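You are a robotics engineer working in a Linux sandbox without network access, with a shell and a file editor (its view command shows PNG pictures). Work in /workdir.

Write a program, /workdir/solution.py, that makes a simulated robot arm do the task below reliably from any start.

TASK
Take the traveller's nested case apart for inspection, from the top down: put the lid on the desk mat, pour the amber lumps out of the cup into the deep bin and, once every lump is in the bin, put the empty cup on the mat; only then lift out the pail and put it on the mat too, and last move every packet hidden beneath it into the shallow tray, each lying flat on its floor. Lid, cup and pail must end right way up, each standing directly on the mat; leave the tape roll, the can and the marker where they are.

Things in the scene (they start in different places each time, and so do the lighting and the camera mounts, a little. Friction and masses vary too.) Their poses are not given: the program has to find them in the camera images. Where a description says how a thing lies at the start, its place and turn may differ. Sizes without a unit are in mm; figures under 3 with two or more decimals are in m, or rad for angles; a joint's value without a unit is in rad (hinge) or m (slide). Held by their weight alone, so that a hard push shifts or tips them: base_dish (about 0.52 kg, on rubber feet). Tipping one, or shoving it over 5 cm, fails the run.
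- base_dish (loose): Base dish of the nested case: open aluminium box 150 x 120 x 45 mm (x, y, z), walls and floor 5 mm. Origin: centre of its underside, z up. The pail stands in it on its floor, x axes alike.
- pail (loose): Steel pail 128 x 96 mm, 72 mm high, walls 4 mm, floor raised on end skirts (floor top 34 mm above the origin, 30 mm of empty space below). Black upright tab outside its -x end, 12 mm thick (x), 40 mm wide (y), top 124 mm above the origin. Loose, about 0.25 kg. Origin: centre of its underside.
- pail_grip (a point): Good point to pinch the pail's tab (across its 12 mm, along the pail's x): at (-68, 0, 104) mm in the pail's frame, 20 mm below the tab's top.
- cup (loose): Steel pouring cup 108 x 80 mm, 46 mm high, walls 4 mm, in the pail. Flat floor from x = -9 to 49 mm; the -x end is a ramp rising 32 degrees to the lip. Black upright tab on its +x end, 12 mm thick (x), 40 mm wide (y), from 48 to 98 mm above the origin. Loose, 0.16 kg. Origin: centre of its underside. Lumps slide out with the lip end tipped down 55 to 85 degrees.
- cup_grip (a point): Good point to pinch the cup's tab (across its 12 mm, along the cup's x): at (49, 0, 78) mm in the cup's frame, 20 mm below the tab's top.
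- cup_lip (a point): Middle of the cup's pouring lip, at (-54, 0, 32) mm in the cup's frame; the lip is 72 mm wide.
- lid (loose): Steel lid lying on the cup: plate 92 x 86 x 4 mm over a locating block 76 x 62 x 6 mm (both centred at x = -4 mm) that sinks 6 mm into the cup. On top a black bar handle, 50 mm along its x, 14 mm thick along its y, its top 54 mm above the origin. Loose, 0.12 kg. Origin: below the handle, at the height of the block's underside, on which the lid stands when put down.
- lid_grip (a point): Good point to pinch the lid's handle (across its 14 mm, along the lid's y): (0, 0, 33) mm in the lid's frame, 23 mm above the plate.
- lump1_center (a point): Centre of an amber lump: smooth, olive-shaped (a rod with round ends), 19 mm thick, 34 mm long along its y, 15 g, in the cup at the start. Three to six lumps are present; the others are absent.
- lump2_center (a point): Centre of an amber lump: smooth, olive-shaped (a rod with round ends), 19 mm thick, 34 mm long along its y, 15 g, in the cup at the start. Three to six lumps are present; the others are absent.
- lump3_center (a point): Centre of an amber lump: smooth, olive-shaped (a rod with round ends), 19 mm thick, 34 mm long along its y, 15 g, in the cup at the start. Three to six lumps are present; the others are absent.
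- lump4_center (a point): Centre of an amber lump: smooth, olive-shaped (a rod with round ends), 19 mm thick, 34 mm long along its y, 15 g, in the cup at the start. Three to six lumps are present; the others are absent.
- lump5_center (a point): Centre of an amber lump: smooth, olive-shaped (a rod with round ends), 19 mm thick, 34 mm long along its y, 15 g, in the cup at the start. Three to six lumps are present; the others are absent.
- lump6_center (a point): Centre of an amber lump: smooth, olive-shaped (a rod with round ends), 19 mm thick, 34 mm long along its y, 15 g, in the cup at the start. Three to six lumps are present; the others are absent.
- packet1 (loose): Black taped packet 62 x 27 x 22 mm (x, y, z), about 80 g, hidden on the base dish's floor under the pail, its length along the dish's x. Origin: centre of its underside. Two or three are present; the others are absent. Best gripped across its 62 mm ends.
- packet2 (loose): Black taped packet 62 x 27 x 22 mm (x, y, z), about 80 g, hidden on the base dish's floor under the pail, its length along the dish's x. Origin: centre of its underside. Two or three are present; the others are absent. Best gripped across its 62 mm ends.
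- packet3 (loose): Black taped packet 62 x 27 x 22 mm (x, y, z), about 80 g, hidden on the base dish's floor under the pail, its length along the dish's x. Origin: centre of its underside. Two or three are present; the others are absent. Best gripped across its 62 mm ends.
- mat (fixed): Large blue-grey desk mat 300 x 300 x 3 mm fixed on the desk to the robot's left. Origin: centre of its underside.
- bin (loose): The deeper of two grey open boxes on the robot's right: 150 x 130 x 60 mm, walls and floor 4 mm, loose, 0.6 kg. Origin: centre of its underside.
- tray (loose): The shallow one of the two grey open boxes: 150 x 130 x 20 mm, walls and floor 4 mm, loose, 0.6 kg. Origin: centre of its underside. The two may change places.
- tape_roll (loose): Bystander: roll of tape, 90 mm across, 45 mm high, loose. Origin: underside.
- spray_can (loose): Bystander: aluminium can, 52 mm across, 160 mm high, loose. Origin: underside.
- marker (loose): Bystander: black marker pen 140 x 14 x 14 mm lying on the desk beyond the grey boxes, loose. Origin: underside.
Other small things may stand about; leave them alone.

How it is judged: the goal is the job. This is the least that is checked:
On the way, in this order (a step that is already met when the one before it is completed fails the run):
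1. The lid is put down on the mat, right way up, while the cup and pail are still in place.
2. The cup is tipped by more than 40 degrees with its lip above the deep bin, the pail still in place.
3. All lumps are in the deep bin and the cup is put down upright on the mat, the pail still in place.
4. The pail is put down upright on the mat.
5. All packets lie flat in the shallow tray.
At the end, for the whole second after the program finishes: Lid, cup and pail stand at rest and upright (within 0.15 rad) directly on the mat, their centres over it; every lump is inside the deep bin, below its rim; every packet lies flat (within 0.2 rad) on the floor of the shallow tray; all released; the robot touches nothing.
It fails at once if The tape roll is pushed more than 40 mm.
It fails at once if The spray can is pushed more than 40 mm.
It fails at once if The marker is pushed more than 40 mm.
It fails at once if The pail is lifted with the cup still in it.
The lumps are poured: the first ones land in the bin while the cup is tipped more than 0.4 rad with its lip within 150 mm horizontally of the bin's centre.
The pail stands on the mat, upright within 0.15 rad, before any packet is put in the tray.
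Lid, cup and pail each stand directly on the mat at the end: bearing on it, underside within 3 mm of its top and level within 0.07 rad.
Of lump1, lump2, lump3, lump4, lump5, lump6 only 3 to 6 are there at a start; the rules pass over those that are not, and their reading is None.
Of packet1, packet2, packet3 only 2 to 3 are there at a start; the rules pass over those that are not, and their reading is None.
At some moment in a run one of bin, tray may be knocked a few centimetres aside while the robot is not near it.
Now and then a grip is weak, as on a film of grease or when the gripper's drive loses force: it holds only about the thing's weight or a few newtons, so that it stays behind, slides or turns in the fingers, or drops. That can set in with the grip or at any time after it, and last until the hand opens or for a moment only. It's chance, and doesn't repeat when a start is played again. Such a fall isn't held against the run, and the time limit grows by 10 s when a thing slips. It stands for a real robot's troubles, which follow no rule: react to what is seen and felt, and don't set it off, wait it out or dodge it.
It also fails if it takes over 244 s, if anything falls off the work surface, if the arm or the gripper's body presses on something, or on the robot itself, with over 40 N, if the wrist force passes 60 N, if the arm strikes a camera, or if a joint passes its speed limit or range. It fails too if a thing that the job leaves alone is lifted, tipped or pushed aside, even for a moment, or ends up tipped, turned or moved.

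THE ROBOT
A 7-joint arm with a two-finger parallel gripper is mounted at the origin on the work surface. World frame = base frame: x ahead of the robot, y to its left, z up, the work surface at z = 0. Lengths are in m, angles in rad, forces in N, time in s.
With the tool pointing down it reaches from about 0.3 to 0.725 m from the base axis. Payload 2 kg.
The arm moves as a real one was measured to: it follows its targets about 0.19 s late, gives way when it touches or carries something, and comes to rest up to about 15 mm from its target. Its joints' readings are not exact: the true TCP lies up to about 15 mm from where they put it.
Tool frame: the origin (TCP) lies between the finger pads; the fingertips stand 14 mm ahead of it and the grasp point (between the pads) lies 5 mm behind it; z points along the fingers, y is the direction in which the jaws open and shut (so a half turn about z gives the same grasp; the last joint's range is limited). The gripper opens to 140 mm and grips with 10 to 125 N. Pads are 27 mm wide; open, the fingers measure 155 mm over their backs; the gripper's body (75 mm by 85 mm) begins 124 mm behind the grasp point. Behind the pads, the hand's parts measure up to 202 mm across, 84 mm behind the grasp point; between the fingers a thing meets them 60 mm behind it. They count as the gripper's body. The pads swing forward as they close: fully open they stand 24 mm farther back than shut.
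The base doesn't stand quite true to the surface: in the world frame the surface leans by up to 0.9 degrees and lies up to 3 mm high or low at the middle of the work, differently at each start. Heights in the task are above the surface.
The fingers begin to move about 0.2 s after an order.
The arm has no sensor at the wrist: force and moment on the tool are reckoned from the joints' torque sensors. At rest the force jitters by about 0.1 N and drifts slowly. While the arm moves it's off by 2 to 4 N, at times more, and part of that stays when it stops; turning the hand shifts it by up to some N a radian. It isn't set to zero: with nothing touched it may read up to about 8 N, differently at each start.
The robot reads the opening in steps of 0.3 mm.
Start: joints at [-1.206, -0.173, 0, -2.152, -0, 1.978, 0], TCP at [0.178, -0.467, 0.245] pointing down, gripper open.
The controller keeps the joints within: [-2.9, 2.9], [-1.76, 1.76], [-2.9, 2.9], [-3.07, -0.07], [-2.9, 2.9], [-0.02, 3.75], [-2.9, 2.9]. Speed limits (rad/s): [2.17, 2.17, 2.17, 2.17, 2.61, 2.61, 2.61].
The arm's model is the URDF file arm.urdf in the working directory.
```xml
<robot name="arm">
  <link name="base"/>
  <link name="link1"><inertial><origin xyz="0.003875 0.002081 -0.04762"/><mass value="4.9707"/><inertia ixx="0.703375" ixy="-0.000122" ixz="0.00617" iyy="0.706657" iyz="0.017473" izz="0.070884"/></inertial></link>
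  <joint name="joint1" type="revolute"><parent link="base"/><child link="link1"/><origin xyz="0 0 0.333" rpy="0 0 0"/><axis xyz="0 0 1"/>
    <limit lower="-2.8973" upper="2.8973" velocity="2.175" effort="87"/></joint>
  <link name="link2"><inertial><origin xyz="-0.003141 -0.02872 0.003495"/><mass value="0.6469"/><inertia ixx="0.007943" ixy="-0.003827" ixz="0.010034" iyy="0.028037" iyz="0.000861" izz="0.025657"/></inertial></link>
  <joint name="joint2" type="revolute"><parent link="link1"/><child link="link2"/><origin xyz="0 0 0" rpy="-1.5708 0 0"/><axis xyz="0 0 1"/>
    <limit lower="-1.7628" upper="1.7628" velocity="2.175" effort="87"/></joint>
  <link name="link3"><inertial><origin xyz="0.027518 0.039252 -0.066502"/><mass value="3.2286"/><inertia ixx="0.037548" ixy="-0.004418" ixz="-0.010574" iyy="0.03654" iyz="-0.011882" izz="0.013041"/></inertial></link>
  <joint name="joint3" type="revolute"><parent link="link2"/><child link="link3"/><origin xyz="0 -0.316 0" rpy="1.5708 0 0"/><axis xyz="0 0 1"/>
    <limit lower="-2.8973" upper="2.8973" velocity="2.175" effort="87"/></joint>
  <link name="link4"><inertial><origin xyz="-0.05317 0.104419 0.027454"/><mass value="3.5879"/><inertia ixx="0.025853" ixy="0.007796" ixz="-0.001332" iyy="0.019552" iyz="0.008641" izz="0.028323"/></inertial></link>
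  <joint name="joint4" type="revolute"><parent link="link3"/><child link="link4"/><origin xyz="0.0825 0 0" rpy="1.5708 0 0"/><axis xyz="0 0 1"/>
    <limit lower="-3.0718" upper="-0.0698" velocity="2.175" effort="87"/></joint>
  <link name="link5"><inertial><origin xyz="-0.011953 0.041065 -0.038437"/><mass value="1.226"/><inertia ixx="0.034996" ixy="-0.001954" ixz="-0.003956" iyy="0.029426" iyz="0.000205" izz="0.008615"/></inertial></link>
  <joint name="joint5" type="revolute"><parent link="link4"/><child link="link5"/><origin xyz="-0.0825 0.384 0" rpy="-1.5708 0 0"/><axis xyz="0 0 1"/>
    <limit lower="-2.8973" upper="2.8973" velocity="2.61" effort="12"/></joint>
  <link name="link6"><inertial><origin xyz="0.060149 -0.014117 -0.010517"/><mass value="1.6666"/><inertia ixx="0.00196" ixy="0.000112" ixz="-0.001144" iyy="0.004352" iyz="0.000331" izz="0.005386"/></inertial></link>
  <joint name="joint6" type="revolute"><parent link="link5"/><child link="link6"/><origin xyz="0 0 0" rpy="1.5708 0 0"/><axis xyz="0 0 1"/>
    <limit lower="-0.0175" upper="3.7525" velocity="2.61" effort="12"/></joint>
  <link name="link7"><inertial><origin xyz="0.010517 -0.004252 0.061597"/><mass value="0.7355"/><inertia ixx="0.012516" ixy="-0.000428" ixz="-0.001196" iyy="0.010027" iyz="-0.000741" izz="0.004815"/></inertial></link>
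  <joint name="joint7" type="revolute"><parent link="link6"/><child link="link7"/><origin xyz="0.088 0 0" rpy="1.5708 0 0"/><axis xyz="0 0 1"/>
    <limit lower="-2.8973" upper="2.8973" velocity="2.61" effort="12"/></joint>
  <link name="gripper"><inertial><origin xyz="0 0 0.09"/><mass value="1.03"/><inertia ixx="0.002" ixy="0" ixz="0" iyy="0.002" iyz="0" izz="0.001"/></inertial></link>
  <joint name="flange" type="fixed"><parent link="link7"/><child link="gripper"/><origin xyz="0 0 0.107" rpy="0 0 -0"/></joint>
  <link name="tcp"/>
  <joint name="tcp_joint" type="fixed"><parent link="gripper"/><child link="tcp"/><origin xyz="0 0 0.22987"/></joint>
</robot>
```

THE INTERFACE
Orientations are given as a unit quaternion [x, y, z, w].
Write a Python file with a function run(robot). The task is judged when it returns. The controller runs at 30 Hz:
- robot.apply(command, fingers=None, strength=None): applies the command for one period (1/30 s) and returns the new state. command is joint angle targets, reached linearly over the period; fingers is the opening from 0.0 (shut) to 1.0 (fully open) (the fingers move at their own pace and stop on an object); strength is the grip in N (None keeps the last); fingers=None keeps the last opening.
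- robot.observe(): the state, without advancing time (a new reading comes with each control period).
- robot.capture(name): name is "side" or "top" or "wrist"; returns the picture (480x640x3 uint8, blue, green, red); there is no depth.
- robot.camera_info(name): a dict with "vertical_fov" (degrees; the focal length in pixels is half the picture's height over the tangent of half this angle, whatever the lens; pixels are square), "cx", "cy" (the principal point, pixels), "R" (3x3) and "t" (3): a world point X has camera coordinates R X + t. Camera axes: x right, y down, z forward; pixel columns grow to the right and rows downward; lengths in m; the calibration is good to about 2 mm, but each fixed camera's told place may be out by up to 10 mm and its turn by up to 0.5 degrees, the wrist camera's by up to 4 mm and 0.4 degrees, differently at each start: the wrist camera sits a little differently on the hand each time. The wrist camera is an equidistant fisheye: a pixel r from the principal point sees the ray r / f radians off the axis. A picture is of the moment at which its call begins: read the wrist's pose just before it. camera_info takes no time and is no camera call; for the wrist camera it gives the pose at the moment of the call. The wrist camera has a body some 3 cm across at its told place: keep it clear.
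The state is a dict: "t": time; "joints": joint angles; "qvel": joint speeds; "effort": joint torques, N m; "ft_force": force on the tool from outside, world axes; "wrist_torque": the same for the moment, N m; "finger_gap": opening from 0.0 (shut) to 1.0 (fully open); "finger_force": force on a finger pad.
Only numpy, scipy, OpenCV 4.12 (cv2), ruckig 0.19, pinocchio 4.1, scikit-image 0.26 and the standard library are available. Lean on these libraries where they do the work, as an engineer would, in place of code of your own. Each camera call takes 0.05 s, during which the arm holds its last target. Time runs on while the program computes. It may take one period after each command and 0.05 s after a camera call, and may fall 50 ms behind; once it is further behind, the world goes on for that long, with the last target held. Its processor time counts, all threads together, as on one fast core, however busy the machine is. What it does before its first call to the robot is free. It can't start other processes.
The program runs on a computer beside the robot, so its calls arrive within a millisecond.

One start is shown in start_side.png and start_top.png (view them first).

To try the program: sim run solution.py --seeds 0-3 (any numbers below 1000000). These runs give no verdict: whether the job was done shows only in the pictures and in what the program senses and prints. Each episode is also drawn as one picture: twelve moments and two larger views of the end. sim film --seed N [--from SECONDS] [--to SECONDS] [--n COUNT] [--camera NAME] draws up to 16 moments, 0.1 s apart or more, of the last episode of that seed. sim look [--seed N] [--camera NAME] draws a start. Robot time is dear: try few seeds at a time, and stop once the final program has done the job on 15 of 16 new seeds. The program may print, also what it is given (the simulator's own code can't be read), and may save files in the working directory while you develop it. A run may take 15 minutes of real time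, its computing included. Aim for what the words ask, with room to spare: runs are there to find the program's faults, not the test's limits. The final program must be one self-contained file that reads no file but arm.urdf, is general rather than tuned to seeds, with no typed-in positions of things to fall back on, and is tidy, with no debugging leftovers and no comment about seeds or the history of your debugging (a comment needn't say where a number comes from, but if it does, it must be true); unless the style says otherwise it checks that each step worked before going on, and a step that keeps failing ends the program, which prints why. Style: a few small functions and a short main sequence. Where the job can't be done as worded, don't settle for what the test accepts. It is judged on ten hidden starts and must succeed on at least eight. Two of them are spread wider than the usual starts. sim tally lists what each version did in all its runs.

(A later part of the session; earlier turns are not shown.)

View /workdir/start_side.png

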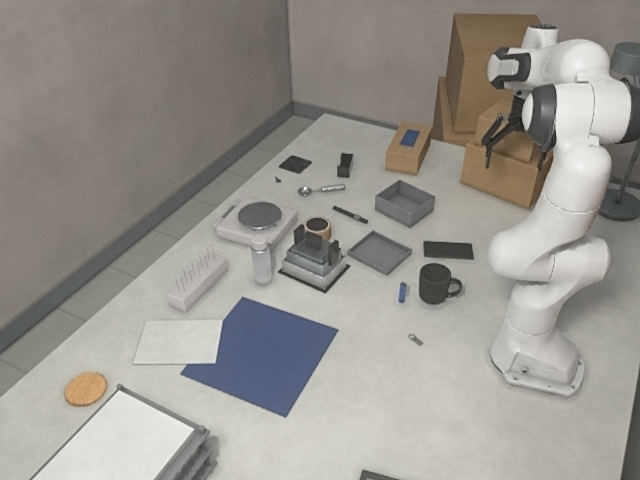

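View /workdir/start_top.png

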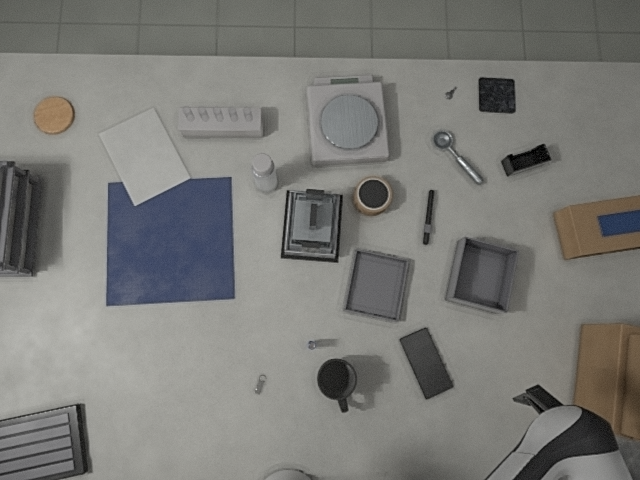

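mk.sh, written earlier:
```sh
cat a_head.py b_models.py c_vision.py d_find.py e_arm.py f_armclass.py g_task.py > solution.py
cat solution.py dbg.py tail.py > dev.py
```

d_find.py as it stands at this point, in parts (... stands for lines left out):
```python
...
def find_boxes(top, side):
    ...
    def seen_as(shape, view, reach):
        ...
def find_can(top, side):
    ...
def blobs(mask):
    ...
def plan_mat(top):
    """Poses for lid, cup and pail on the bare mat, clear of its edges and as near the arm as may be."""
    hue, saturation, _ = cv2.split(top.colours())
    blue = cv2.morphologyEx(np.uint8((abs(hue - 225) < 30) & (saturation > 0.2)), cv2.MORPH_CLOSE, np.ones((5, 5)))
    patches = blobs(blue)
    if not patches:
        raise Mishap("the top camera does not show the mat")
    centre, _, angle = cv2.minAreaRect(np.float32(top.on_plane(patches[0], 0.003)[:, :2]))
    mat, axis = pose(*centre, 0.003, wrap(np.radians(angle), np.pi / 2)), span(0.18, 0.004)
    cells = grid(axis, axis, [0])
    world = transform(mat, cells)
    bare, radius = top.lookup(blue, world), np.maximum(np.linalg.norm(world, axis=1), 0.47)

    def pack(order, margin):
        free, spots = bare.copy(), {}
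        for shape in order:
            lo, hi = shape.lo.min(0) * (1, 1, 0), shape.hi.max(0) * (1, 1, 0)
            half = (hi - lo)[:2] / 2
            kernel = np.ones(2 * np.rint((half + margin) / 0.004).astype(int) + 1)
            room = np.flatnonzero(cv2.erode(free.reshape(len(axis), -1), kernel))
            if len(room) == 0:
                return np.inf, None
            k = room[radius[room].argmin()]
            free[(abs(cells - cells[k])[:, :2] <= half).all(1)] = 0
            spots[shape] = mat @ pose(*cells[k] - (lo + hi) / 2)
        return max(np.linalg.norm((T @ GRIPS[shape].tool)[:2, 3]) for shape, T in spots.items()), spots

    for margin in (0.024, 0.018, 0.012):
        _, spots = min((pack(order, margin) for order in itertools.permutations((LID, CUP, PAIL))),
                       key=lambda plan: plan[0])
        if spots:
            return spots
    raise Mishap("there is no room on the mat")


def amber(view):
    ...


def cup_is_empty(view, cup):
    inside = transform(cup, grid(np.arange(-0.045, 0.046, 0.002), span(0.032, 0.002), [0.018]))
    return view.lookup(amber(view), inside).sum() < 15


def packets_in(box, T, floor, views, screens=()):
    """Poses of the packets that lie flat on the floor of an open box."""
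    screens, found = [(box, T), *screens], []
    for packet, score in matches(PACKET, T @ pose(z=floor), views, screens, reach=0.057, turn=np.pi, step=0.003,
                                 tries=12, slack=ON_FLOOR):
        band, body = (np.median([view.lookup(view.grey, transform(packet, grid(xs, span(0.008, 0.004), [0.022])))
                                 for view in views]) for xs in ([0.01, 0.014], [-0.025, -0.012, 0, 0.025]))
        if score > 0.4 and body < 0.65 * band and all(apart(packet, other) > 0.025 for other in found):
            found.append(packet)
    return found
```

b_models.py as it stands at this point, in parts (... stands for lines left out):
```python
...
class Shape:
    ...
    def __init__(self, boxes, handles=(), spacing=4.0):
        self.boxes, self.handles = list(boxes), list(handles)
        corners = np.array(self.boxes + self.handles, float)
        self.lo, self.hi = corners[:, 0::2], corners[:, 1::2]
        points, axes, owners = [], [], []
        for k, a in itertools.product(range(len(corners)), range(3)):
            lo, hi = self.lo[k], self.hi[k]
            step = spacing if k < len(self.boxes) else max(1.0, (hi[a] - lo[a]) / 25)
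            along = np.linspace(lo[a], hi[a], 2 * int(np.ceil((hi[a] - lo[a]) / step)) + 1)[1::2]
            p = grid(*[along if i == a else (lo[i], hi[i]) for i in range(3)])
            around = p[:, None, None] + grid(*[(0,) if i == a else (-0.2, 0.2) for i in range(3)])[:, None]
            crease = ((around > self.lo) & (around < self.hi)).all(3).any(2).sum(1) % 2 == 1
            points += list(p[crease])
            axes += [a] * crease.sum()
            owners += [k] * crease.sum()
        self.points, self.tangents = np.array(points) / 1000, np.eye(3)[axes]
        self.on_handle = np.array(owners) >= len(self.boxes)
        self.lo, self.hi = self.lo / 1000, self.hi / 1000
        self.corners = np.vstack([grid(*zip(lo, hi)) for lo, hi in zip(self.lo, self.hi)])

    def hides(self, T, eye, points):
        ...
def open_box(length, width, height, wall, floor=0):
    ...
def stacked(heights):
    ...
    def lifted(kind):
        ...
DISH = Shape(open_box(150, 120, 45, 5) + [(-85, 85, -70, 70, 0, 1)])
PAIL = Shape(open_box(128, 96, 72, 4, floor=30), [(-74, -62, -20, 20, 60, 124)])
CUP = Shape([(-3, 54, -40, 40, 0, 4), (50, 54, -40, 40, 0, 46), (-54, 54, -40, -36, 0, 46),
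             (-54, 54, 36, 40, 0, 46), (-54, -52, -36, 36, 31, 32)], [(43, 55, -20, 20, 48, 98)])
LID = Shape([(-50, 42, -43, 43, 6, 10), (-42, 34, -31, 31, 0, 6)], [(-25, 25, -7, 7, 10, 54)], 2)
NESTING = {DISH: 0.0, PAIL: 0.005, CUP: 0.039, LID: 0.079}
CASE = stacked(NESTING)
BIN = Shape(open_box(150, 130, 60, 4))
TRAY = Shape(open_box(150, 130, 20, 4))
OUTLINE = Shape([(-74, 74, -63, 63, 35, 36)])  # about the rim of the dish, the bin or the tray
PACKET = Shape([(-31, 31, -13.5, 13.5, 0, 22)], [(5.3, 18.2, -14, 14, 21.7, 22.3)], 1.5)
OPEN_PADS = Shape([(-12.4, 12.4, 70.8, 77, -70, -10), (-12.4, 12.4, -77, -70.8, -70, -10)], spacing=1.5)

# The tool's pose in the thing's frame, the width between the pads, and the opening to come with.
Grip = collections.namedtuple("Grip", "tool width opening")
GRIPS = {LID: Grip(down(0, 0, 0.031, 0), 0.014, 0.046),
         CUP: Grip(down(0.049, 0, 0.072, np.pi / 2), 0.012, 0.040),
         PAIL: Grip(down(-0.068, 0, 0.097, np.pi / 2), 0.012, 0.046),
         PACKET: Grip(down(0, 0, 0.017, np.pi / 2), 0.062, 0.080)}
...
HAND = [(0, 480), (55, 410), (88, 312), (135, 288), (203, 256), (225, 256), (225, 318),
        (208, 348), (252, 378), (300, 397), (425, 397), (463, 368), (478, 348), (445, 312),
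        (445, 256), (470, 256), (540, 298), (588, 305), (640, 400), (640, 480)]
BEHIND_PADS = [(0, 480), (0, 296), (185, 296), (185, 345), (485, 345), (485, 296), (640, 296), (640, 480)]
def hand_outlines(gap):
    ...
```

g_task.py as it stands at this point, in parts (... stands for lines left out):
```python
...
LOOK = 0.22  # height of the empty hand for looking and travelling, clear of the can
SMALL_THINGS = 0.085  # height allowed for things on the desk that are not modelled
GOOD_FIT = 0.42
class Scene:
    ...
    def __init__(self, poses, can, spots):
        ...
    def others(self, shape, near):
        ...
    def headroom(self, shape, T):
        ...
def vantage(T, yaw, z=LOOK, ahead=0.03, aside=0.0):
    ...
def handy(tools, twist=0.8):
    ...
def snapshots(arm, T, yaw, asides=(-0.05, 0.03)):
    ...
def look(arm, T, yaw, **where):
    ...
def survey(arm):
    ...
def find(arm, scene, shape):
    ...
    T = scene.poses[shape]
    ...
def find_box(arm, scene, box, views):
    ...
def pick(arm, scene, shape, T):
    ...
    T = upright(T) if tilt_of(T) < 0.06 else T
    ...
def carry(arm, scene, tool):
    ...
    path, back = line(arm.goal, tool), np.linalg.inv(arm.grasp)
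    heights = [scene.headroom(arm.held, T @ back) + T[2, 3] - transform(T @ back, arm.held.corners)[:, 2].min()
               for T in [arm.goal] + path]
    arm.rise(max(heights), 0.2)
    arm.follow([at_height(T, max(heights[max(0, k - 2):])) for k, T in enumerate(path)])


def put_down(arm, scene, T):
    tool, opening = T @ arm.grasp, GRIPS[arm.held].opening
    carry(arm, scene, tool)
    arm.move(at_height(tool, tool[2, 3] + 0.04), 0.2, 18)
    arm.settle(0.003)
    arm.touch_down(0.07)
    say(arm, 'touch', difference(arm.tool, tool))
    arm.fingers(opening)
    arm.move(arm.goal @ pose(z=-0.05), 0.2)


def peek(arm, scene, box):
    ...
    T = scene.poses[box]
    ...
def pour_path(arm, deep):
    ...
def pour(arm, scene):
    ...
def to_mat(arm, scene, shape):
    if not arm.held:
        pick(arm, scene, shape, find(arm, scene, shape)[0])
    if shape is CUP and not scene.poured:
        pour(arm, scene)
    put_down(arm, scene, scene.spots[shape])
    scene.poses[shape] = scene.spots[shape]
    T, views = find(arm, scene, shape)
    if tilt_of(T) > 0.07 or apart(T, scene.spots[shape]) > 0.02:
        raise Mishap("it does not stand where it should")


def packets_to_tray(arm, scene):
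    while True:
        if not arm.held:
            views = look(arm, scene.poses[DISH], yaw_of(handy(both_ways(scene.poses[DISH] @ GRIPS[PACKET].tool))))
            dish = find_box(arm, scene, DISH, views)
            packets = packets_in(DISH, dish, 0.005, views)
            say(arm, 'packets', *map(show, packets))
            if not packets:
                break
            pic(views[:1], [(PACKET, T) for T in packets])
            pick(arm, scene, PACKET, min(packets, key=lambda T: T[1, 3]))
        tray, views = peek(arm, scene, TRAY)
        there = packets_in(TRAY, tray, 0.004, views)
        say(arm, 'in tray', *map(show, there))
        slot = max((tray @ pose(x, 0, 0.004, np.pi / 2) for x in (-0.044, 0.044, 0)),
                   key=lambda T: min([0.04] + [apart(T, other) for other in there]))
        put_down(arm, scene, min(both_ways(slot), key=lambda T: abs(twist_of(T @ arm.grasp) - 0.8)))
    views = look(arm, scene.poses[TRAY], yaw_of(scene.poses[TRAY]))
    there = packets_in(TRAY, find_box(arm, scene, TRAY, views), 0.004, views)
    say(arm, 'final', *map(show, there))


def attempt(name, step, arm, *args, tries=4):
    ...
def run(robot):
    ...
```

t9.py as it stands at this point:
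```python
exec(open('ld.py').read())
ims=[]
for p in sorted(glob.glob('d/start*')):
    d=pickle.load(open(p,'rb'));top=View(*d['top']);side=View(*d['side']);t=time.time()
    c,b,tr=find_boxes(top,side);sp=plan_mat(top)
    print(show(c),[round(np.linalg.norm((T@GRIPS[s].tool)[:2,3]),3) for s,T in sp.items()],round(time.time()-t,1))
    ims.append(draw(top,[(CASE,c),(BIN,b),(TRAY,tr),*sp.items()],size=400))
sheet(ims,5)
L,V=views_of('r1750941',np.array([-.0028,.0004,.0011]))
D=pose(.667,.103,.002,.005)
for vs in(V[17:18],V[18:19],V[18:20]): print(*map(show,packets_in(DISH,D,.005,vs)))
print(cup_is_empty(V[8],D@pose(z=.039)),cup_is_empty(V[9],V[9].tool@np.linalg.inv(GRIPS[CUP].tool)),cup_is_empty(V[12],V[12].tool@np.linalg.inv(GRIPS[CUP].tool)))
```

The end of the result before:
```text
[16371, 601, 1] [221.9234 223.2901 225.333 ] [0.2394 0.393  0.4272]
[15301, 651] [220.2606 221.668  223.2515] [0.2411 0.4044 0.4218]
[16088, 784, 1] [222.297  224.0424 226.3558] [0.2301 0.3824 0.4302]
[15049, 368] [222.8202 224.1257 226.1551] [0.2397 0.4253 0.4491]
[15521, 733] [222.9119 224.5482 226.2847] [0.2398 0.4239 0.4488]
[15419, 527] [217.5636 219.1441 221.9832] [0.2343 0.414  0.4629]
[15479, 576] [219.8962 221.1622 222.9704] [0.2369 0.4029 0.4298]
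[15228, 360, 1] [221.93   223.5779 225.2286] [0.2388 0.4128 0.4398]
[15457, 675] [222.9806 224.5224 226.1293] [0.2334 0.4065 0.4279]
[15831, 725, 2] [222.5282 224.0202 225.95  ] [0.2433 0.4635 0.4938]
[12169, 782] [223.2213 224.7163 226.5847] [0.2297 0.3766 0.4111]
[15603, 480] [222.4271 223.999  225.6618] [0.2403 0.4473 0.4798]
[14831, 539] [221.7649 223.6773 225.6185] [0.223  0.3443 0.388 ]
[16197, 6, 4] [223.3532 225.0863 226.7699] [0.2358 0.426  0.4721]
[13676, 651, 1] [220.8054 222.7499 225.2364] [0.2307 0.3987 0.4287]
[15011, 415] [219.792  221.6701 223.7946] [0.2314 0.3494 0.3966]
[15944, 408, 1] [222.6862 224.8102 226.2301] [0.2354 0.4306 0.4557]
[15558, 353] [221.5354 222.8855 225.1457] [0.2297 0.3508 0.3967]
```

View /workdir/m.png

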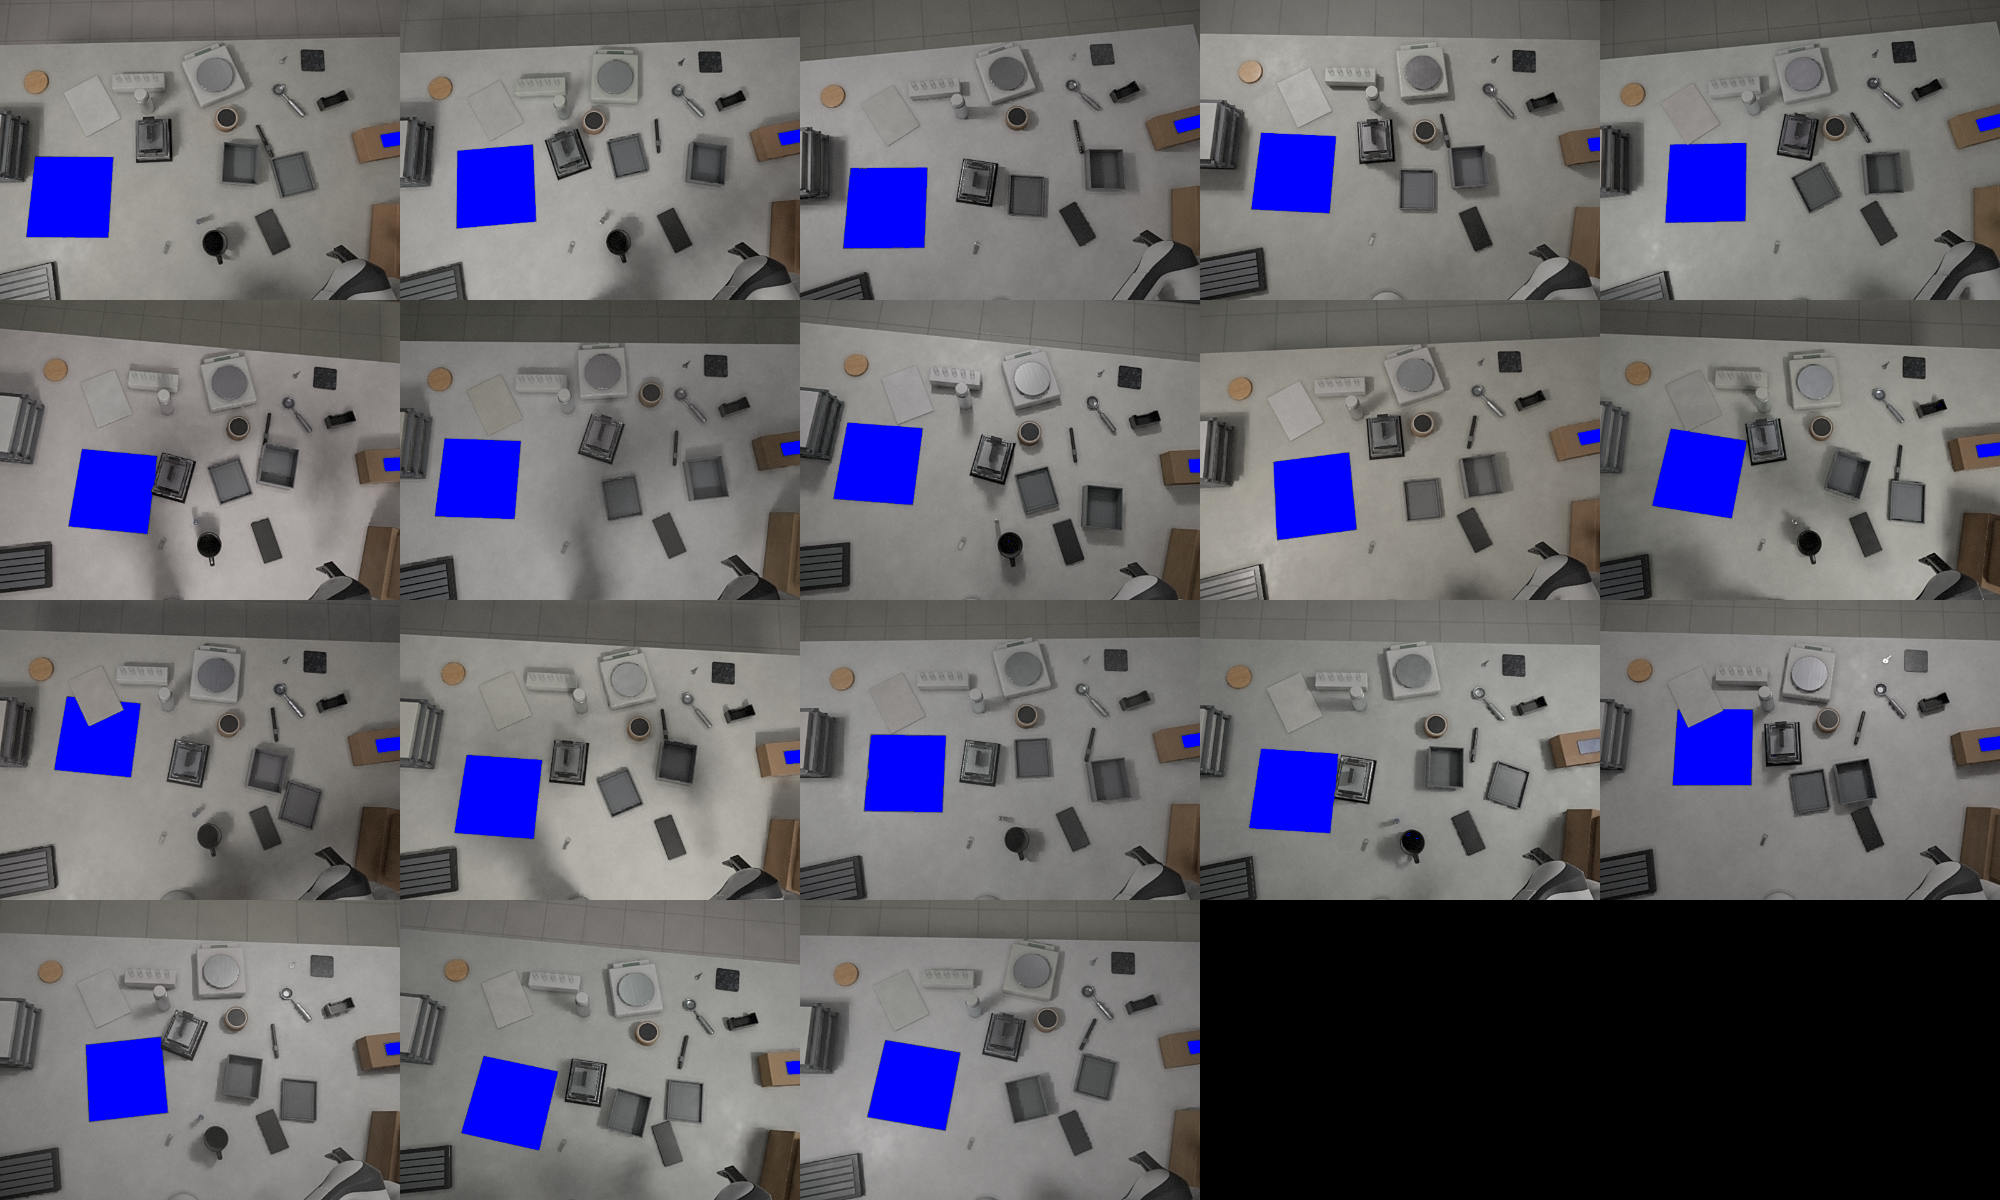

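```bash
cd /workdir; python - <<'E'
s=open('d_find.py').read()
a=s.index('    def pack(');b=s.index('def amber')
s=s[:a]+'''    def pack(order, turned, margin):
        free, spots, farthest = bare.copy(), {}, 0
        for shape in order:
            half = (shape.size[1::-1] if shape in turned else shape.size[:2]) / 2
            kernel = np.ones(2 * np.rint((half + margin) / 0.004).astype(int) + 1)
            room = np.flatnonzero(cv2.erode(free.reshape(len(axis), -1), kernel))
            if len(room) == 0:
                return np.inf, None
            k = room[radius[room].argmin()]
            free[(abs(cells - cells[k])[:, :2] <= half).all(1)] = 0
            spots[shape] = mat @ pose(*cells[k], -np.pi / 2 * (shape in turned))
            farthest = max(farthest, radius[k])
        return max(farthest, 0.69) + 0.1 * farthest - 2 * margin + 0.004 * len(turned), spots

    plans = itertools.product(itertools.permutations((LID, CUP, PAIL)), ((), (CUP,), (PAIL,), (CUP, PAIL)),
                              (0.028, 0.022, 0.016, 0.01))
    _, spots = min(itertools.starmap(pack, plans), key=lambda plan: plan[0])
    if not spots:
        raise Mishap("there is no room on the mat")
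    return spots


'''+s[b:]
s=s.replace('"""Poses for lid, cup and pail on the bare mat, clear of its edges and as near the arm as may be."""','"""Footprints for lid, cup and pail on the bare mat, clear of its edges and well within reach."""')
open('d_find.py','w').write(s)
s=open('b_models.py').read()
s=s.replace("zip(self.lo, self.hi)])\n","zip(self.lo, self.hi)])\n        self.size, self.middle = np.ptp(self.corners, axis=0), (self.lo.min(0) + self.hi.max(0)) / 2\n")
open('b_models.py','w').write(s)
s=open('g_task.py').read()
s=s.replace('''def put_down(arm, scene, T):
    tool, opening = T @ arm.grasp, GRIPS[arm.held].opening
''','''def put_down(arm, scene, spot):
    """Stand the load in the middle of a spot, whichever way round is easier, and give its pose."""
    tools = [T @ pose(*-arm.held.middle[:2]) @ arm.grasp for T in both_ways(spot)]
    tool = min(tools, key=lambda T: abs(twist_of(T)) / 10 + max(0.68, np.linalg.norm(T[:2, 3])))
    opening = GRIPS[arm.held].opening
''').replace('''    arm.fingers(opening)
    arm.move(arm.goal @ pose(z=-0.05), 0.2)
''','''    T = arm.load
    arm.fingers(opening)
    arm.move(arm.goal @ pose(z=-0.05), 0.2)
    return upright(T)
''').replace('''    put_down(arm, scene, scene.spots[shape])
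    scene.poses[shape] = scene.spots[shape]
''','''    scene.poses[shape] = put_down(arm, scene, scene.spots[shape])
''').replace("put_down(arm, scene, min(both_ways(slot), key=lambda T: abs(twist_of(T @ arm.grasp) - 0.8)))","put_down(arm, scene, slot)")
open('g_task.py','w').write(s)
E
sed -i 's/\[round(np.linalg.norm((T@GRIPS\[s\].tool)\[:2,3\]),3) for/[round(float(np.linalg.norm(T[:2,3])),3) for/' t9.py; python t9.py
```

View /workdir/m.png

```text
(660.2 116.1 0.0 yaw 0.023 tilt 0.001) [0.519, 0.624, 0.616] 4.8
(598.5 83.0 -0.0 yaw 0.306 tilt 0.001) [0.508, 0.599, 0.623] 4.2
(503.9 38.8 0.0 yaw -0.258 tilt 0.001) [0.489, 0.597, 0.584] 4.2
(623.6 56.9 -0.0 yaw 0.103 tilt 0.001) [0.515, 0.614, 0.624] 3.9
(655.0 -57.7 -0.1 yaw -0.295 tilt 0.001) [0.503, 0.596, 0.615] 4.1
(497.0 52.0 -0.0 yaw -0.179 tilt 0.000) [0.407, 0.497, 0.526] 3.8
(662.3 -70.2 0.0 yaw -0.299 tilt 0.000) [0.539, 0.637, 0.645] 3.8
(572.6 -15.2 -0.0 yaw -0.159 tilt 0.001) [0.556, 0.651, 0.668] 3.8
(679.7 2.6 -0.1 yaw 0.053 tilt 0.000) [0.451, 0.529, 0.574] 3.7
(642.4 60.2 -0.0 yaw 0.190 tilt 0.000) [0.497, 0.594, 0.606] 4.7
(536.5 -21.8 -0.0 yaw -0.161 tilt 0.001) [0.594, 0.683, 0.677] 3.7
(548.5 77.7 0.0 yaw -0.033 tilt 0.000) [0.421, 0.521, 0.528] 3.8
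(562.7 32.2 0.0 yaw -0.136 tilt 0.001) [0.519, 0.607, 0.634] 3.8
(495.3 113.4 -0.0 yaw -0.150 tilt 0.001) [0.465, 0.564, 0.572] 3.8
(611.1 12.8 -0.0 yaw 0.084 tilt 0.001) [0.554, 0.623, 0.672] 3.7
(656.4 30.3 -0.0 yaw -0.349 tilt 0.001) [0.449, 0.511, 0.577] 3.6
(489.1 -5.8 0.0 yaw -0.053 tilt 0.001) [0.371, 0.473, 0.478] 3.7
(645.2 -44.9 -0.0 yaw -0.205 tilt 0.001) [0.442, 0.544, 0.547] 3.6
(668.8 70.5 7.0 yaw 0.014 tilt 0.000) (665.6 102.7 7.0 yaw -0.031 tilt 0.000) (660.5 135.3 7.0 yaw -0.097 tilt 0.000) (642.2 70.3 7.0 yaw 3.141 tilt 0.000)
(665.6 105.3 7.0 yaw -0.046 tilt 0.000) (668.7 73.0 7.0 yaw -0.031 tilt 0.000) (660.3 136.9 7.0 yaw -0.047 tilt 0.000) (634.5 138.3 7.0 yaw -3.135 tilt 0.000)
(665.3 106.1 7.0 yaw -0.061 tilt 0.000) (657.2 138.3 7.0 yaw -0.012 tilt 0.000) (667.9 73.0 7.0 yaw -0.048 tilt 0.000)
False False True
```

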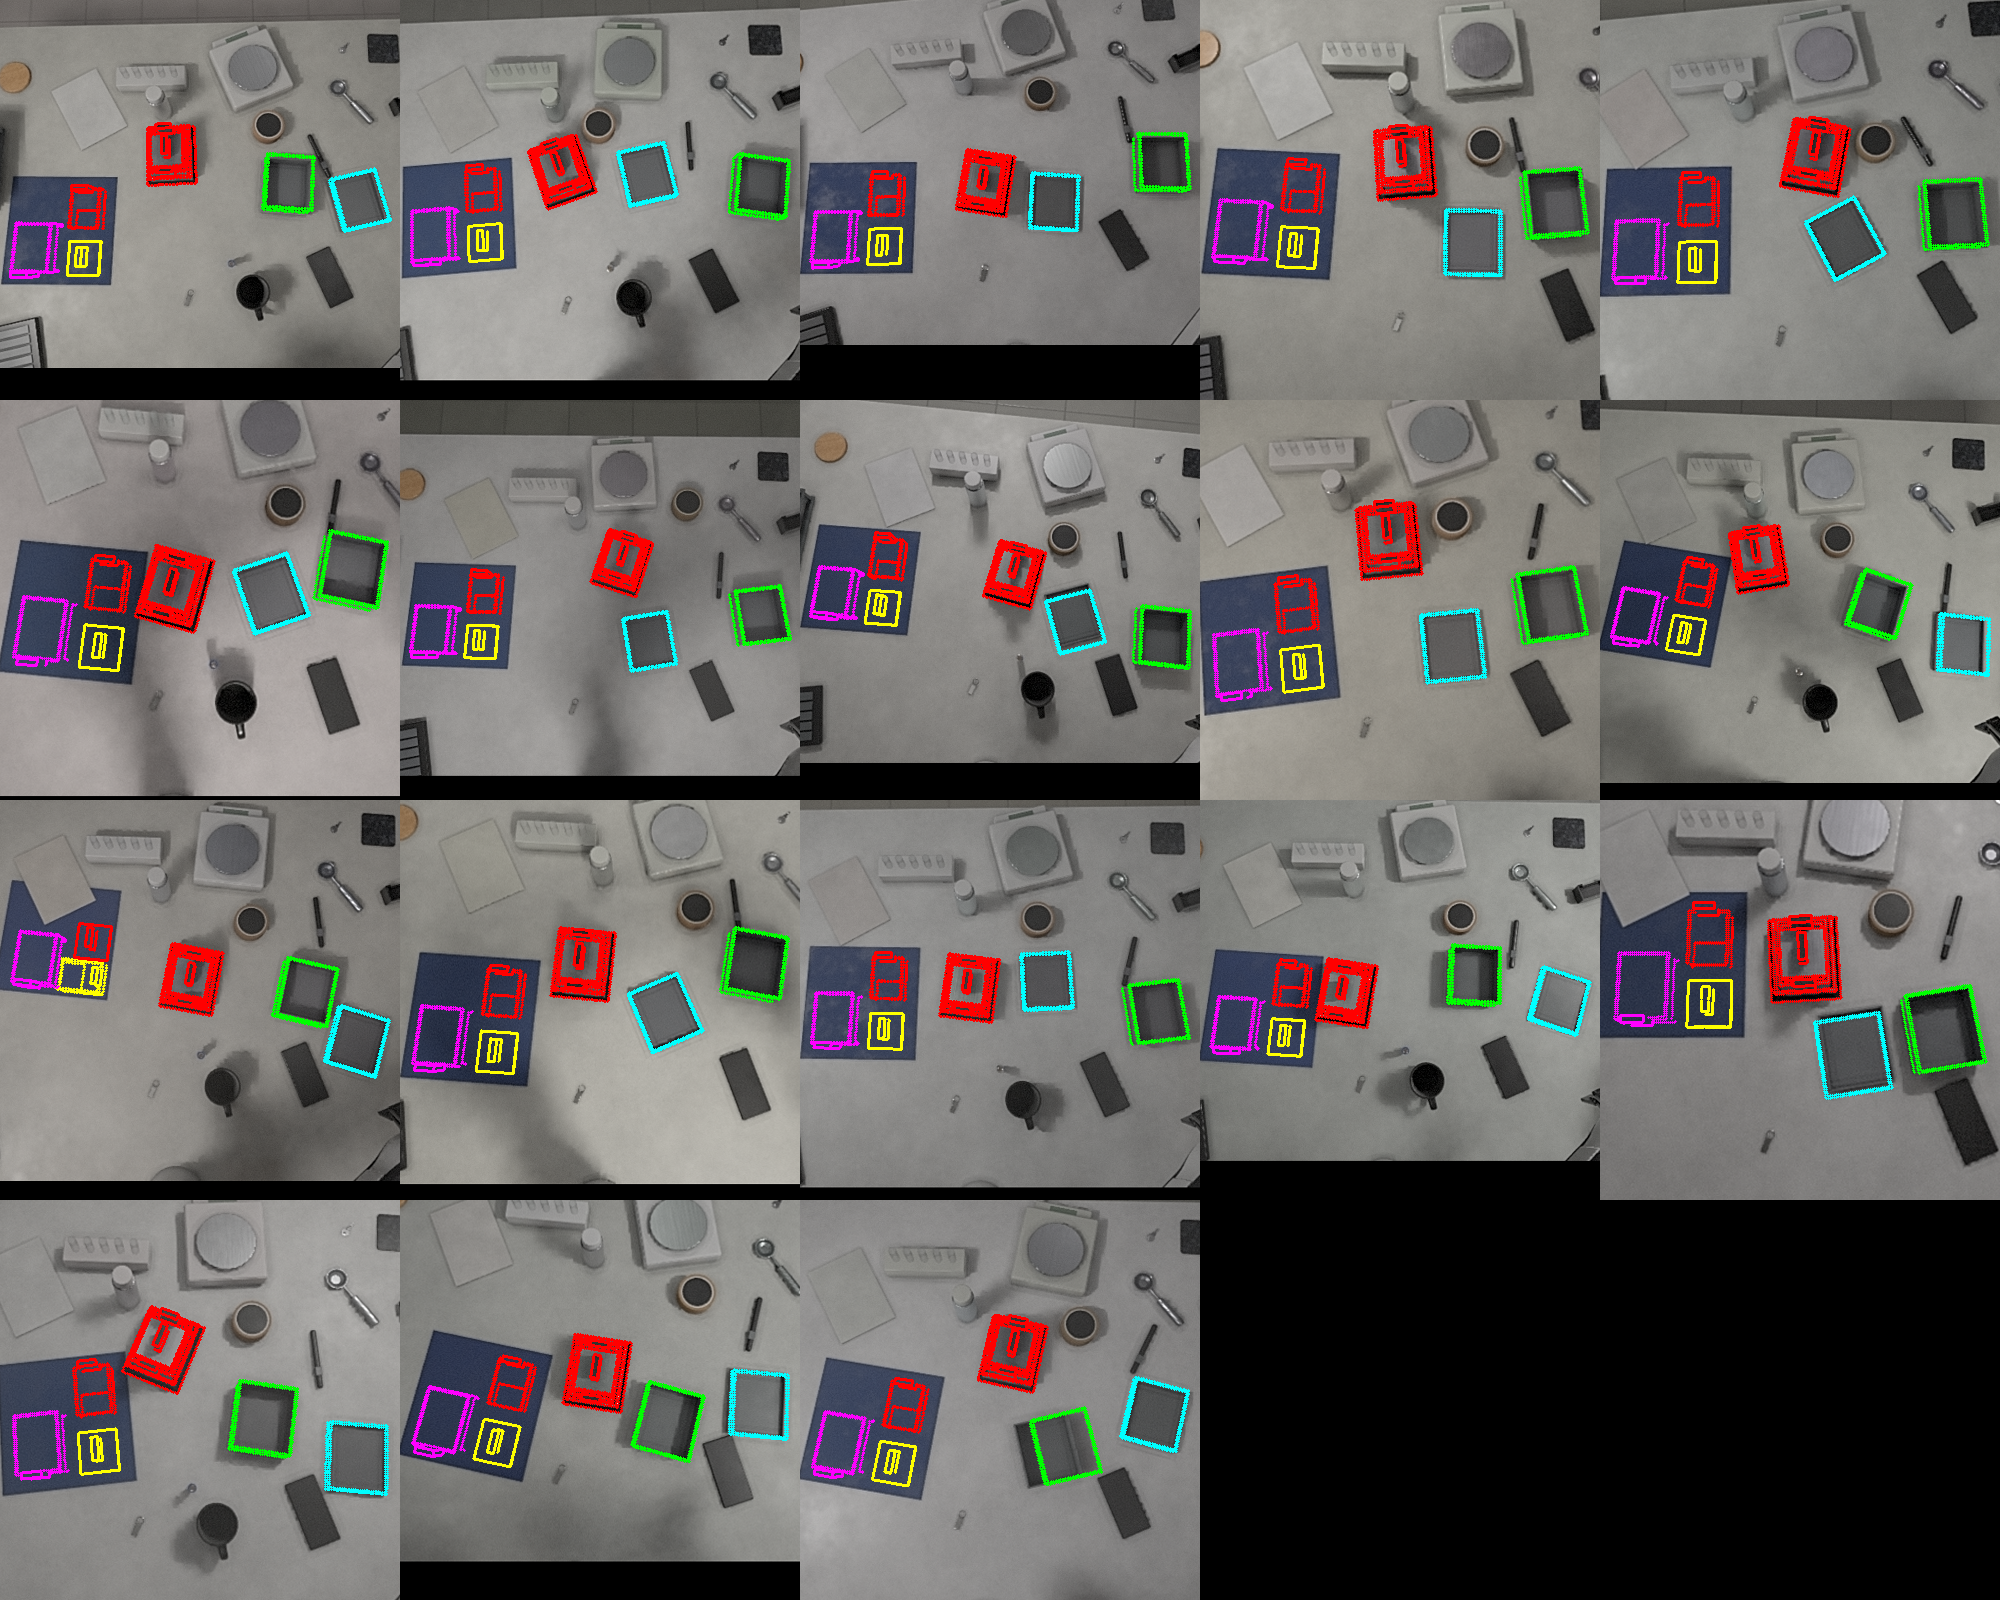

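```bash
cd /workdir; python - <<'E'
s=open('d_find.py').read()
a=s.index('def packets_in')
s=s[:a]+'''def shade(views, T, xs):
    """The brightness of a packet's top at places along its length."""
    points = transform(T, grid(xs, span(0.006, 0.003), [0.022])).reshape(len(xs), -1, 3)
    return np.median(np.hstack([view.lookup(view.grey, points) for view in views]), axis=1)


def packets_in(box, T, floor, views):
    """Poses of the packets that lie flat on the floor of an open box."""
    found = []
    for packet, score in matches(PACKET, T @ pose(z=floor), views, [(box, T)], reach=0.057, turn=np.pi,
                                 step=0.003, tries=14, slack=ON_FLOOR):
        band, *body = shade(views, packet, [0.012, -0.025, -0.012, 0, 0.025])
        taken = any((abs(np.linalg.solve(other, packet)[:2, 3]) < (0.04, 0.02)).all() for other in found)
        if score > 0.35 and max(body) < 0.7 * band and not taken:
            found.append(packet)
    return found


'''
open('d_find.py','w').write(s)
s=open('b_models.py').read().replace("21.7, 22.3)], 1.5)","21.7, 22.3)])");open('b_models.py','w').write(s)
E
sed -i 's/for p in sorted(glob.glob(.d.start.*/for p in []:/; /^sheet/d' t9.py; python t9.py; sh mk.sh; time sim run dev.py --seeds 1-4
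```

```text
(668.9 70.4 7.0 yaw 0.013 tilt 0.000) (665.7 102.3 7.0 yaw -0.007 tilt 0.000) (660.7 135.0 7.0 yaw -0.089 tilt 0.000)
(665.6 105.2 7.0 yaw -0.039 tilt 0.000) (668.7 72.7 7.0 yaw -0.018 tilt 0.000) (660.3 136.4 7.0 yaw -0.019 tilt 0.000)
(657.2 138.0 7.0 yaw -0.002 tilt 0.000) (666.2 73.0 7.0 yaw -0.046 tilt 0.000) (663.4 105.8 7.0 yaw 0.099 tilt 0.000)
False False True
seed 1: ran (59.19 s, 4.41 s of it while the program computed)
  peaks (forces smoothed over 0.04 s; joint_speed as a share of its limit): {'wrist_N': 6.28, 'joint_speed': 0.53}
  printed:
    7.0 case (598.5 83.0 -0.0 yaw 0.306 tilt 0.001) (620.1 58.3 -0.9 yaw 0.290 tilt 0.014) 0.5363059748699158 [-0.0022 -0.0032  0.0004]
    11.1 find (618.0 58.8 77.9 yaw 0.286 tilt 0.006) 0.6247182877370713
    17.1 grip [ 0.0047  0.0001 -0.      0.0007 -0.0104 -0.0022] 0.012539999999999999
    17.8 lid: it slipped out of the fingers
    20.9 find (619.7 55.3 77.4 yaw 0.289 tilt 0.009) 0.6978736052655206
    26.8 grip [ 0.0049  0.0003 -0.0002  0.0008 -0.0103 -0.0022] 0.012539999999999999
    32.7 touch [ 0.0016  0.0011 -0.0002  0.0031 -0.0041 -0.0003]
    36.9 find (445.8 263.1 3.2 yaw 0.041 tilt 0.001) 0.7484543719914525
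    41.1 find (621.3 58.3 43.5 yaw 0.288 tilt 0.002) 0.637188347592219
    47.0 grip [ 0.0041  0.0009  0.      0.0012 -0.0092  0.0019] 0.01023
    50.8 box (543.3 -476.0 -0.9 yaw -0.200 tilt 0.001) 0.7092040704221142
    57.7 cup: the tool cannot reach [ 0.501 -0.586  0.225]
    57.7 cup: the tool cannot reach [ 0.501 -0.586  0.225]
    57.7 cup: the tool cannot reach [ 0.501 -0.586  0.225]
    57.7 cup: the tool cannot reach [ 0.501 -0.586  0.225]
    Stopped: cup failed 4 times
    LOG d/r1855118 end 57.7667 wall 185
seed 2: ran (151.1 s, 11.68 s of it while the program computed)
  peaks (forces smoothed over 0.04 s; joint_speed as a share of its limit): {'wrist_N': 9.96, 'joint_speed': 0.55}
  printed:
    6.4 case (503.9 38.8 0.0 yaw -0.258 tilt 0.001) (507.1 26.9 -0.6 yaw -0.269 tilt 0.006) 0.5102612401928319 [-0.0032  0.0004 -0.0008]
    10.7 find (503.6 28.8 78.8 yaw -0.273 tilt 0.006) 0.7223045851177291
    15.3 grip [ 0.0002 -0.     -0.0007  0.     -0.0007 -0.0003] 0.012539999999999999
    21.4 touch [ 0.0013  0.0013  0.0015  0.0034 -0.0033 -0.0006]
    28.3 find (373.9 314.0 6.1 yaw -0.109 tilt 0.007) 0.6647840816471873
    31.9 find (504.6 29.3 44.1 yaw -0.278 tilt 0.006) 0.6122830951870685
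    36.3 grip [ 0.0004 -0.0001 -0.0007 -0.0007 -0.0017  0.0006] 0.01023
    39.9 box (488.3 -462.5 -0.0 yaw -0.139 tilt 0.001) 0.7381894889545115
    55.1 touch [-0.0011 -0.0002  0.0074  0.0028 -0.0009  0.0011]
    59.1 find (497.7 297.8 10.6 yaw -0.110 tilt 0.006) 0.632930970001929
    62.2 find (506.0 28.9 8.2 yaw -0.270 tilt 0.004) 0.6783944828772439
    68.7 grip [ 0.0036  0.0008  0.0005 -0.0004 -0.007  -0.0005] 0.010559999999999998
    75.9 touch [ 0.0021  0.0034  0.0071  0.0099 -0.0089 -0.0012]
    80.1 find (414.4 433.4 9.6 yaw -0.103 tilt 0.002) 0.5706173661792656
    83.6 box (507.0 29.1 1.9 yaw -0.275 tilt 0.000) 0.7659622406367989
    83.6 packets (509.4 60.5 6.9 yaw -0.234 tilt 0.000) (505.0 -2.0 6.9 yaw -0.329 tilt 0.000) (510.3 28.5 6.9 yaw -0.291 tilt 0.000)
    87.8 closer [-0.0018  0.0014 -0.      0.      0.      0.0366] 0.5712726302298056
    91.3 grip [ 0.0051 -0.0002  0.001  -0.0014 -0.0094  0.0013] 0.05907
    93.4 box (406.5 -115.8 -0.3 yaw -0.185 tilt 0.001) 0.7987258807331526
    93.4 in tray
    98.5 touch [ 0.0019 -0.0007  0.0004 -0.0018 -0.0049 -0.0004]
    103.7 box (507.3 29.3 3.7 yaw -0.275 tilt 0.002) 0.7770341703292348
    103.7 packets (510.1 28.1 8.7 yaw -0.280 tilt 0.000) (509.3 59.9 8.7 yaw -0.211 tilt 0.000)
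    107.9 closer [-0.002   0.0021 -0.     -0.      0.      0.003 ] 0.6122012684413921
    111.4 grip [ 0.0049  0.0003  0.0006 -0.0005 -0.009   0.0048] 0.05907
    113.5 box (406.7 -115.0 1.6 yaw -0.186 tilt 0.001) 0.7925353796303678
    113.5 in tray (364.1 -106.4 5.5 yaw -1.795 tilt 0.000)
    118.7 touch [ 0.0011 -0.0006  0.0002 -0.002  -0.0028 -0.0004]
    123.9 box (507.3 29.4 3.8 yaw -0.276 tilt 0.002) 0.7594175112959766
    123.9 packets (509.3 60.1 8.8 yaw -0.243 tilt 0.000)
    128.3 closer [-0.0022  0.0028 -0.     -0.     -0.     -0.0064] 0.6209559902565801
    131.8 grip [ 0.0052  0.0003  0.0012  0.0004 -0.01   -0.0012] 0.05907
    134.0 box (406.7 -114.9 1.6 yaw -0.186 tilt 0.001) 0.7965390471374096
    134.0 in tray (450.2 -122.0 5.6 yaw -1.766 tilt 0.000) (364.1 -106.4 5.6 yaw -1.795 tilt 0.000)
    139.3 touch [ 0.0014 -0.0005 -0.     -0.0018 -0.0035 -0.0004]
    144.5 box (507.3 29.4 4.0 yaw -0.276 tilt 0.002) 0.762023719348929
    144.5 packets
    148.4 box (407.1 -121.3 3.3 yaw -0.190 tilt 0.001) 0.6081209281736591
    148.4 final (364.5 -112.7 7.2 yaw -1.789 tilt 0.000) (410.0 -118.0 7.3 yaw -1.714 tilt 0.000) (451.8 -127.3 7.2 yaw -1.841 tilt 0.000)
    LOG d/r1873359 end 149.5167 wall 369
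seed 3: ran (134.43 s, 9.78 s of it while the program computed)
  peaks (forces smoothed over 0.04 s; joint_speed as a share of its limit): {'wrist_N': 12.01, 'joint_speed': 0.53}
  printed:
    6.7 case (623.6 56.9 -0.0 yaw 0.103 tilt 0.001) (632.9 50.8 3.7 yaw 0.101 tilt 0.006) 0.45771324740117014 [-0.0002 -0.0006  0.0015]
    10.8 find (633.8 51.7 76.4 yaw 0.083 tilt 0.006) 0.6693921313347855
    16.8 grip [ 0.0052 -0.      0.      0.0006 -0.011  -0.0022] 0.012539999999999999
    23.3 touch [ 0.0011  0.001  -0.0095  0.0028 -0.0028 -0.0004]
    27.6 find (432.6 291.1 -3.7 yaw -0.017 tilt 0.003) 0.6972286535460733
    31.8 find (636.5 53.1 42.9 yaw 0.083 tilt 0.003) 0.6794794940688332
    37.7 grip [ 0.0042  0.0006 -0.0001  0.001  -0.0096  0.0018] 0.010559999999999998
    40.8 box (533.6 -305.0 -0.1 yaw 0.079 tilt 0.001) 0.7553438532272442
    55.5 touch [-0.0005  0.     -0.0008  0.0023 -0.0001  0.001 ]
    59.6 find (562.3 285.1 6.1 yaw -0.024 tilt 0.004) 0.5771269363756808
    62.7 find (639.1 53.3 8.7 yaw 0.088 tilt 0.003) 0.6188613092440767
    69.0 grip [ 0.0026  0.0001  0.0024  0.001  -0.0047 -0.0012] 0.01023
    76.3 touch [ 0.002   0.0037  0.      0.0114 -0.0077 -0.0027]
    80.5 find (467.6 416.6 0.5 yaw -0.025 tilt 0.002) 0.5284540482075099
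    84.2 box (641.1 53.3 4.5 yaw 0.082 tilt 0.002) 0.7384808944736749
    84.2 packets (644.1 22.1 9.5 yaw 0.101 tilt 0.000) (643.6 53.2 9.5 yaw 0.095 tilt 0.000)
    88.6 closer [-0.0032  0.0015 -0.     -0.      0.     -0.0275] 0.585436596245022
    92.1 grip [ 0.0053  0.0009  0.0012  0.0017 -0.0107 -0.0038] 0.05907
    94.7 box (425.2 -49.6 3.9 yaw -0.012 tilt 0.000) 0.4001906576787451
    94.7 packets: the box is not where it was
    95.4 box (425.3 -49.7 3.1 yaw -0.008 tilt 0.000) 0.39026856882691846
    95.4 packets: the box is not where it was
    96.0 box (433.5 -50.0 3.2 yaw -0.008 tilt 0.000) 0.4886014433246356
    96.0 in tray
    101.2 touch [ 0.0014 -0.     -0.0031  0.0005 -0.0036 -0.0018]
    106.7 box (641.0 53.4 4.4 yaw 0.081 tilt 0.002) 0.768428101133338
    106.7 packets (643.6 53.2 9.4 yaw 0.090 tilt 0.000)
    110.5 closer [-0.0033  0.0016 -0.     -0.      0.     -0.0018] 0.5914672439221934
    114.0 grip [ 0.0054  0.0006  0.0014  0.0022 -0.0109  0.0039] 0.05907
    116.6 box (432.8 -35.5 3.3 yaw -0.000 tilt 0.001) 0.5998430316950999
    116.6 in tray (393.3 -47.5 7.2 yaw -1.599 tilt 0.000)
    122.0 touch [ 0.0011  0.0002 -0.0018  0.0003 -0.0028 -0.0013]
    127.6 box (641.0 53.4 4.4 yaw 0.081 tilt 0.002) 0.7654206827617013
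    127.6 packets
    131.7 box (431.9 -42.2 -1.3 yaw -0.011 tilt 0.001) 0.5749622595763949
    131.7 final (393.0 -52.8 2.7 yaw -1.592 tilt 0.000) (482.5 -39.0 2.7 yaw -1.586 tilt 0.000)
    LOG d/r1868025 end 132.85 wall 315
seed 4: ran (143.87 s, 10.95 s of it while the program computed)
  peaks (forces smoothed over 0.04 s; joint_speed as a share of its limit): {'wrist_N': 9.09, 'joint_speed': 0.5}
  printed:
    6.4 case (497.0 52.0 -0.0 yaw -0.179 tilt 0.000) (516.2 42.9 0.3 yaw -0.185 tilt 0.010) 0.5254174565251426 [ 0.0007 -0.0004 -0.0031]
    10.5 find (514.9 42.3 79.9 yaw -0.184 tilt 0.005) 0.6560838627471859
    15.1 grip [ 0.0018 -0.0006  0.0005  0.0006 -0.0055 -0.0021] 0.012539999999999999
    20.8 touch [ 0.0018  0.0012  0.0009  0.0023 -0.0053 -0.0005]
    24.8 find (382.1 189.6 5.6 yaw -0.009 tilt 0.002) 0.7182334821509657
    28.5 find (517.1 44.8 46.9 yaw -0.183 tilt 0.001) 0.6913269397168519
    34.3 grip [ 0.0039  0.0002 -0.0002  0.0003 -0.0083  0.002 ] 0.01023
    37.6 box (580.3 -360.3 0.3 yaw -0.127 tilt 0.001) 0.7505567396009291
    52.2 touch [-0.0008 -0.0002  0.0067  0.0023 -0.0018  0.0004]
    56.1 find (507.1 188.5 9.2 yaw -0.009 tilt 0.003) 0.6523903216779392
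    58.8 find (517.4 42.9 12.4 yaw -0.181 tilt 0.003) 0.6623667315250166
    65.2 grip [ 0.0025  0.0009  0.0002  0.0004 -0.004   0.002 ] 0.010559999999999998
    71.7 touch [ 0.0018  0.0019  0.007   0.0046 -0.0059 -0.001 ]
    75.6 find (409.3 311.3 9.9 yaw -0.008 tilt 0.005) 0.6259504235355574
    78.7 box (517.3 42.4 5.8 yaw -0.183 tilt 0.002) 0.7310362950267407
    78.7 packets (514.2 11.0 10.8 yaw -0.152 tilt 0.000) (514.8 43.0 10.8 yaw -0.181 tilt 0.000) (528.8 72.1 10.8 yaw -0.171 tilt 0.000)
    83.2 closer [-0.0028  0.0019 -0.      0.     -0.     -0.0197] 0.6720448507240754
    86.7 grip [ 0.005   0.0004  0.0007 -0.0002 -0.0091 -0.0022] 0.0594
    88.8 box (514.0 -178.3 -1.0 yaw 0.402 tilt 0.001) 0.8227002374057112
    88.8 in tray
    93.4 touch [ 0.001  -0.0003  0.0074 -0.0015 -0.0027 -0.0004]
    98.6 box (517.5 42.6 7.0 yaw -0.181 tilt 0.003) 0.7176827742914448
    98.6 packets (528.9 72.4 12.0 yaw -0.202 tilt 0.000) (514.8 42.9 12.0 yaw -0.189 tilt 0.000)
    103.0 closer [-0.0028  0.002  -0.      0.0001 -0.      0.0106] 0.5925425098612733
    106.5 grip [ 0.005   0.0007  0.0008  0.0006 -0.009   0.0033] 0.05907
    108.7 box (514.4 -178.2 -0.6 yaw 0.402 tilt 0.001) 0.7835816563786687
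    108.7 in tray (475.0 -197.1 3.4 yaw -1.150 tilt 0.000)
    113.4 touch [ 0.0003 -0.0004  0.0076 -0.0015 -0.0021 -0.0002]
    118.3 box (517.2 42.4 5.4 yaw -0.183 tilt 0.001) 0.7212650717238185
    118.3 packets (528.9 72.0 10.4 yaw -0.173 tilt 0.000)
    122.6 closer [-0.0031  0.0024 -0.      0.     -0.      0.006 ] 0.6664448024635102
    126.1 grip [ 0.0051  0.0011  0.001   0.0012 -0.0098  0.0042] 0.0594
    128.4 box (514.1 -178.4 -1.3 yaw 0.401 tilt 0.002) 0.7842448982032569
    128.4 in tray (557.4 -162.5 2.7 yaw -1.136 tilt 0.000) (475.0 -197.2 2.7 yaw -1.151 tilt 0.000)
    132.8 touch [ 0.0009 -0.0002  0.0073 -0.0012 -0.0023 -0.0005]
    137.9 box (517.2 42.4 5.3 yaw -0.183 tilt 0.001) 0.7049302725956358
    137.9 packets
    141.7 box (520.4 -184.2 -3.4 yaw 0.396 tilt 0.001) 0.5523511629203611
    141.7 final (517.4 -182.5 0.7 yaw -1.158 tilt 0.000) (476.3 -199.4 0.7 yaw -1.124 tilt 0.000) (559.1 -164.8 0.7 yaw -1.122 tilt 0.000)
    LOG d/r1873443 end 142.3667 wall 369
seed 1 drawn, picture: /workdir/pics/film_24_1.png
seed 2 drawn, picture: /workdir/pics/film_24_2.png
seed 3 drawn, picture: /workdir/pics/film_24_3.png
seed 4 drawn, picture: /workdir/pics/film_24_4.png
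4 run

real	6m19.511s
user	0m0.044s
sys	0m0.012s
```

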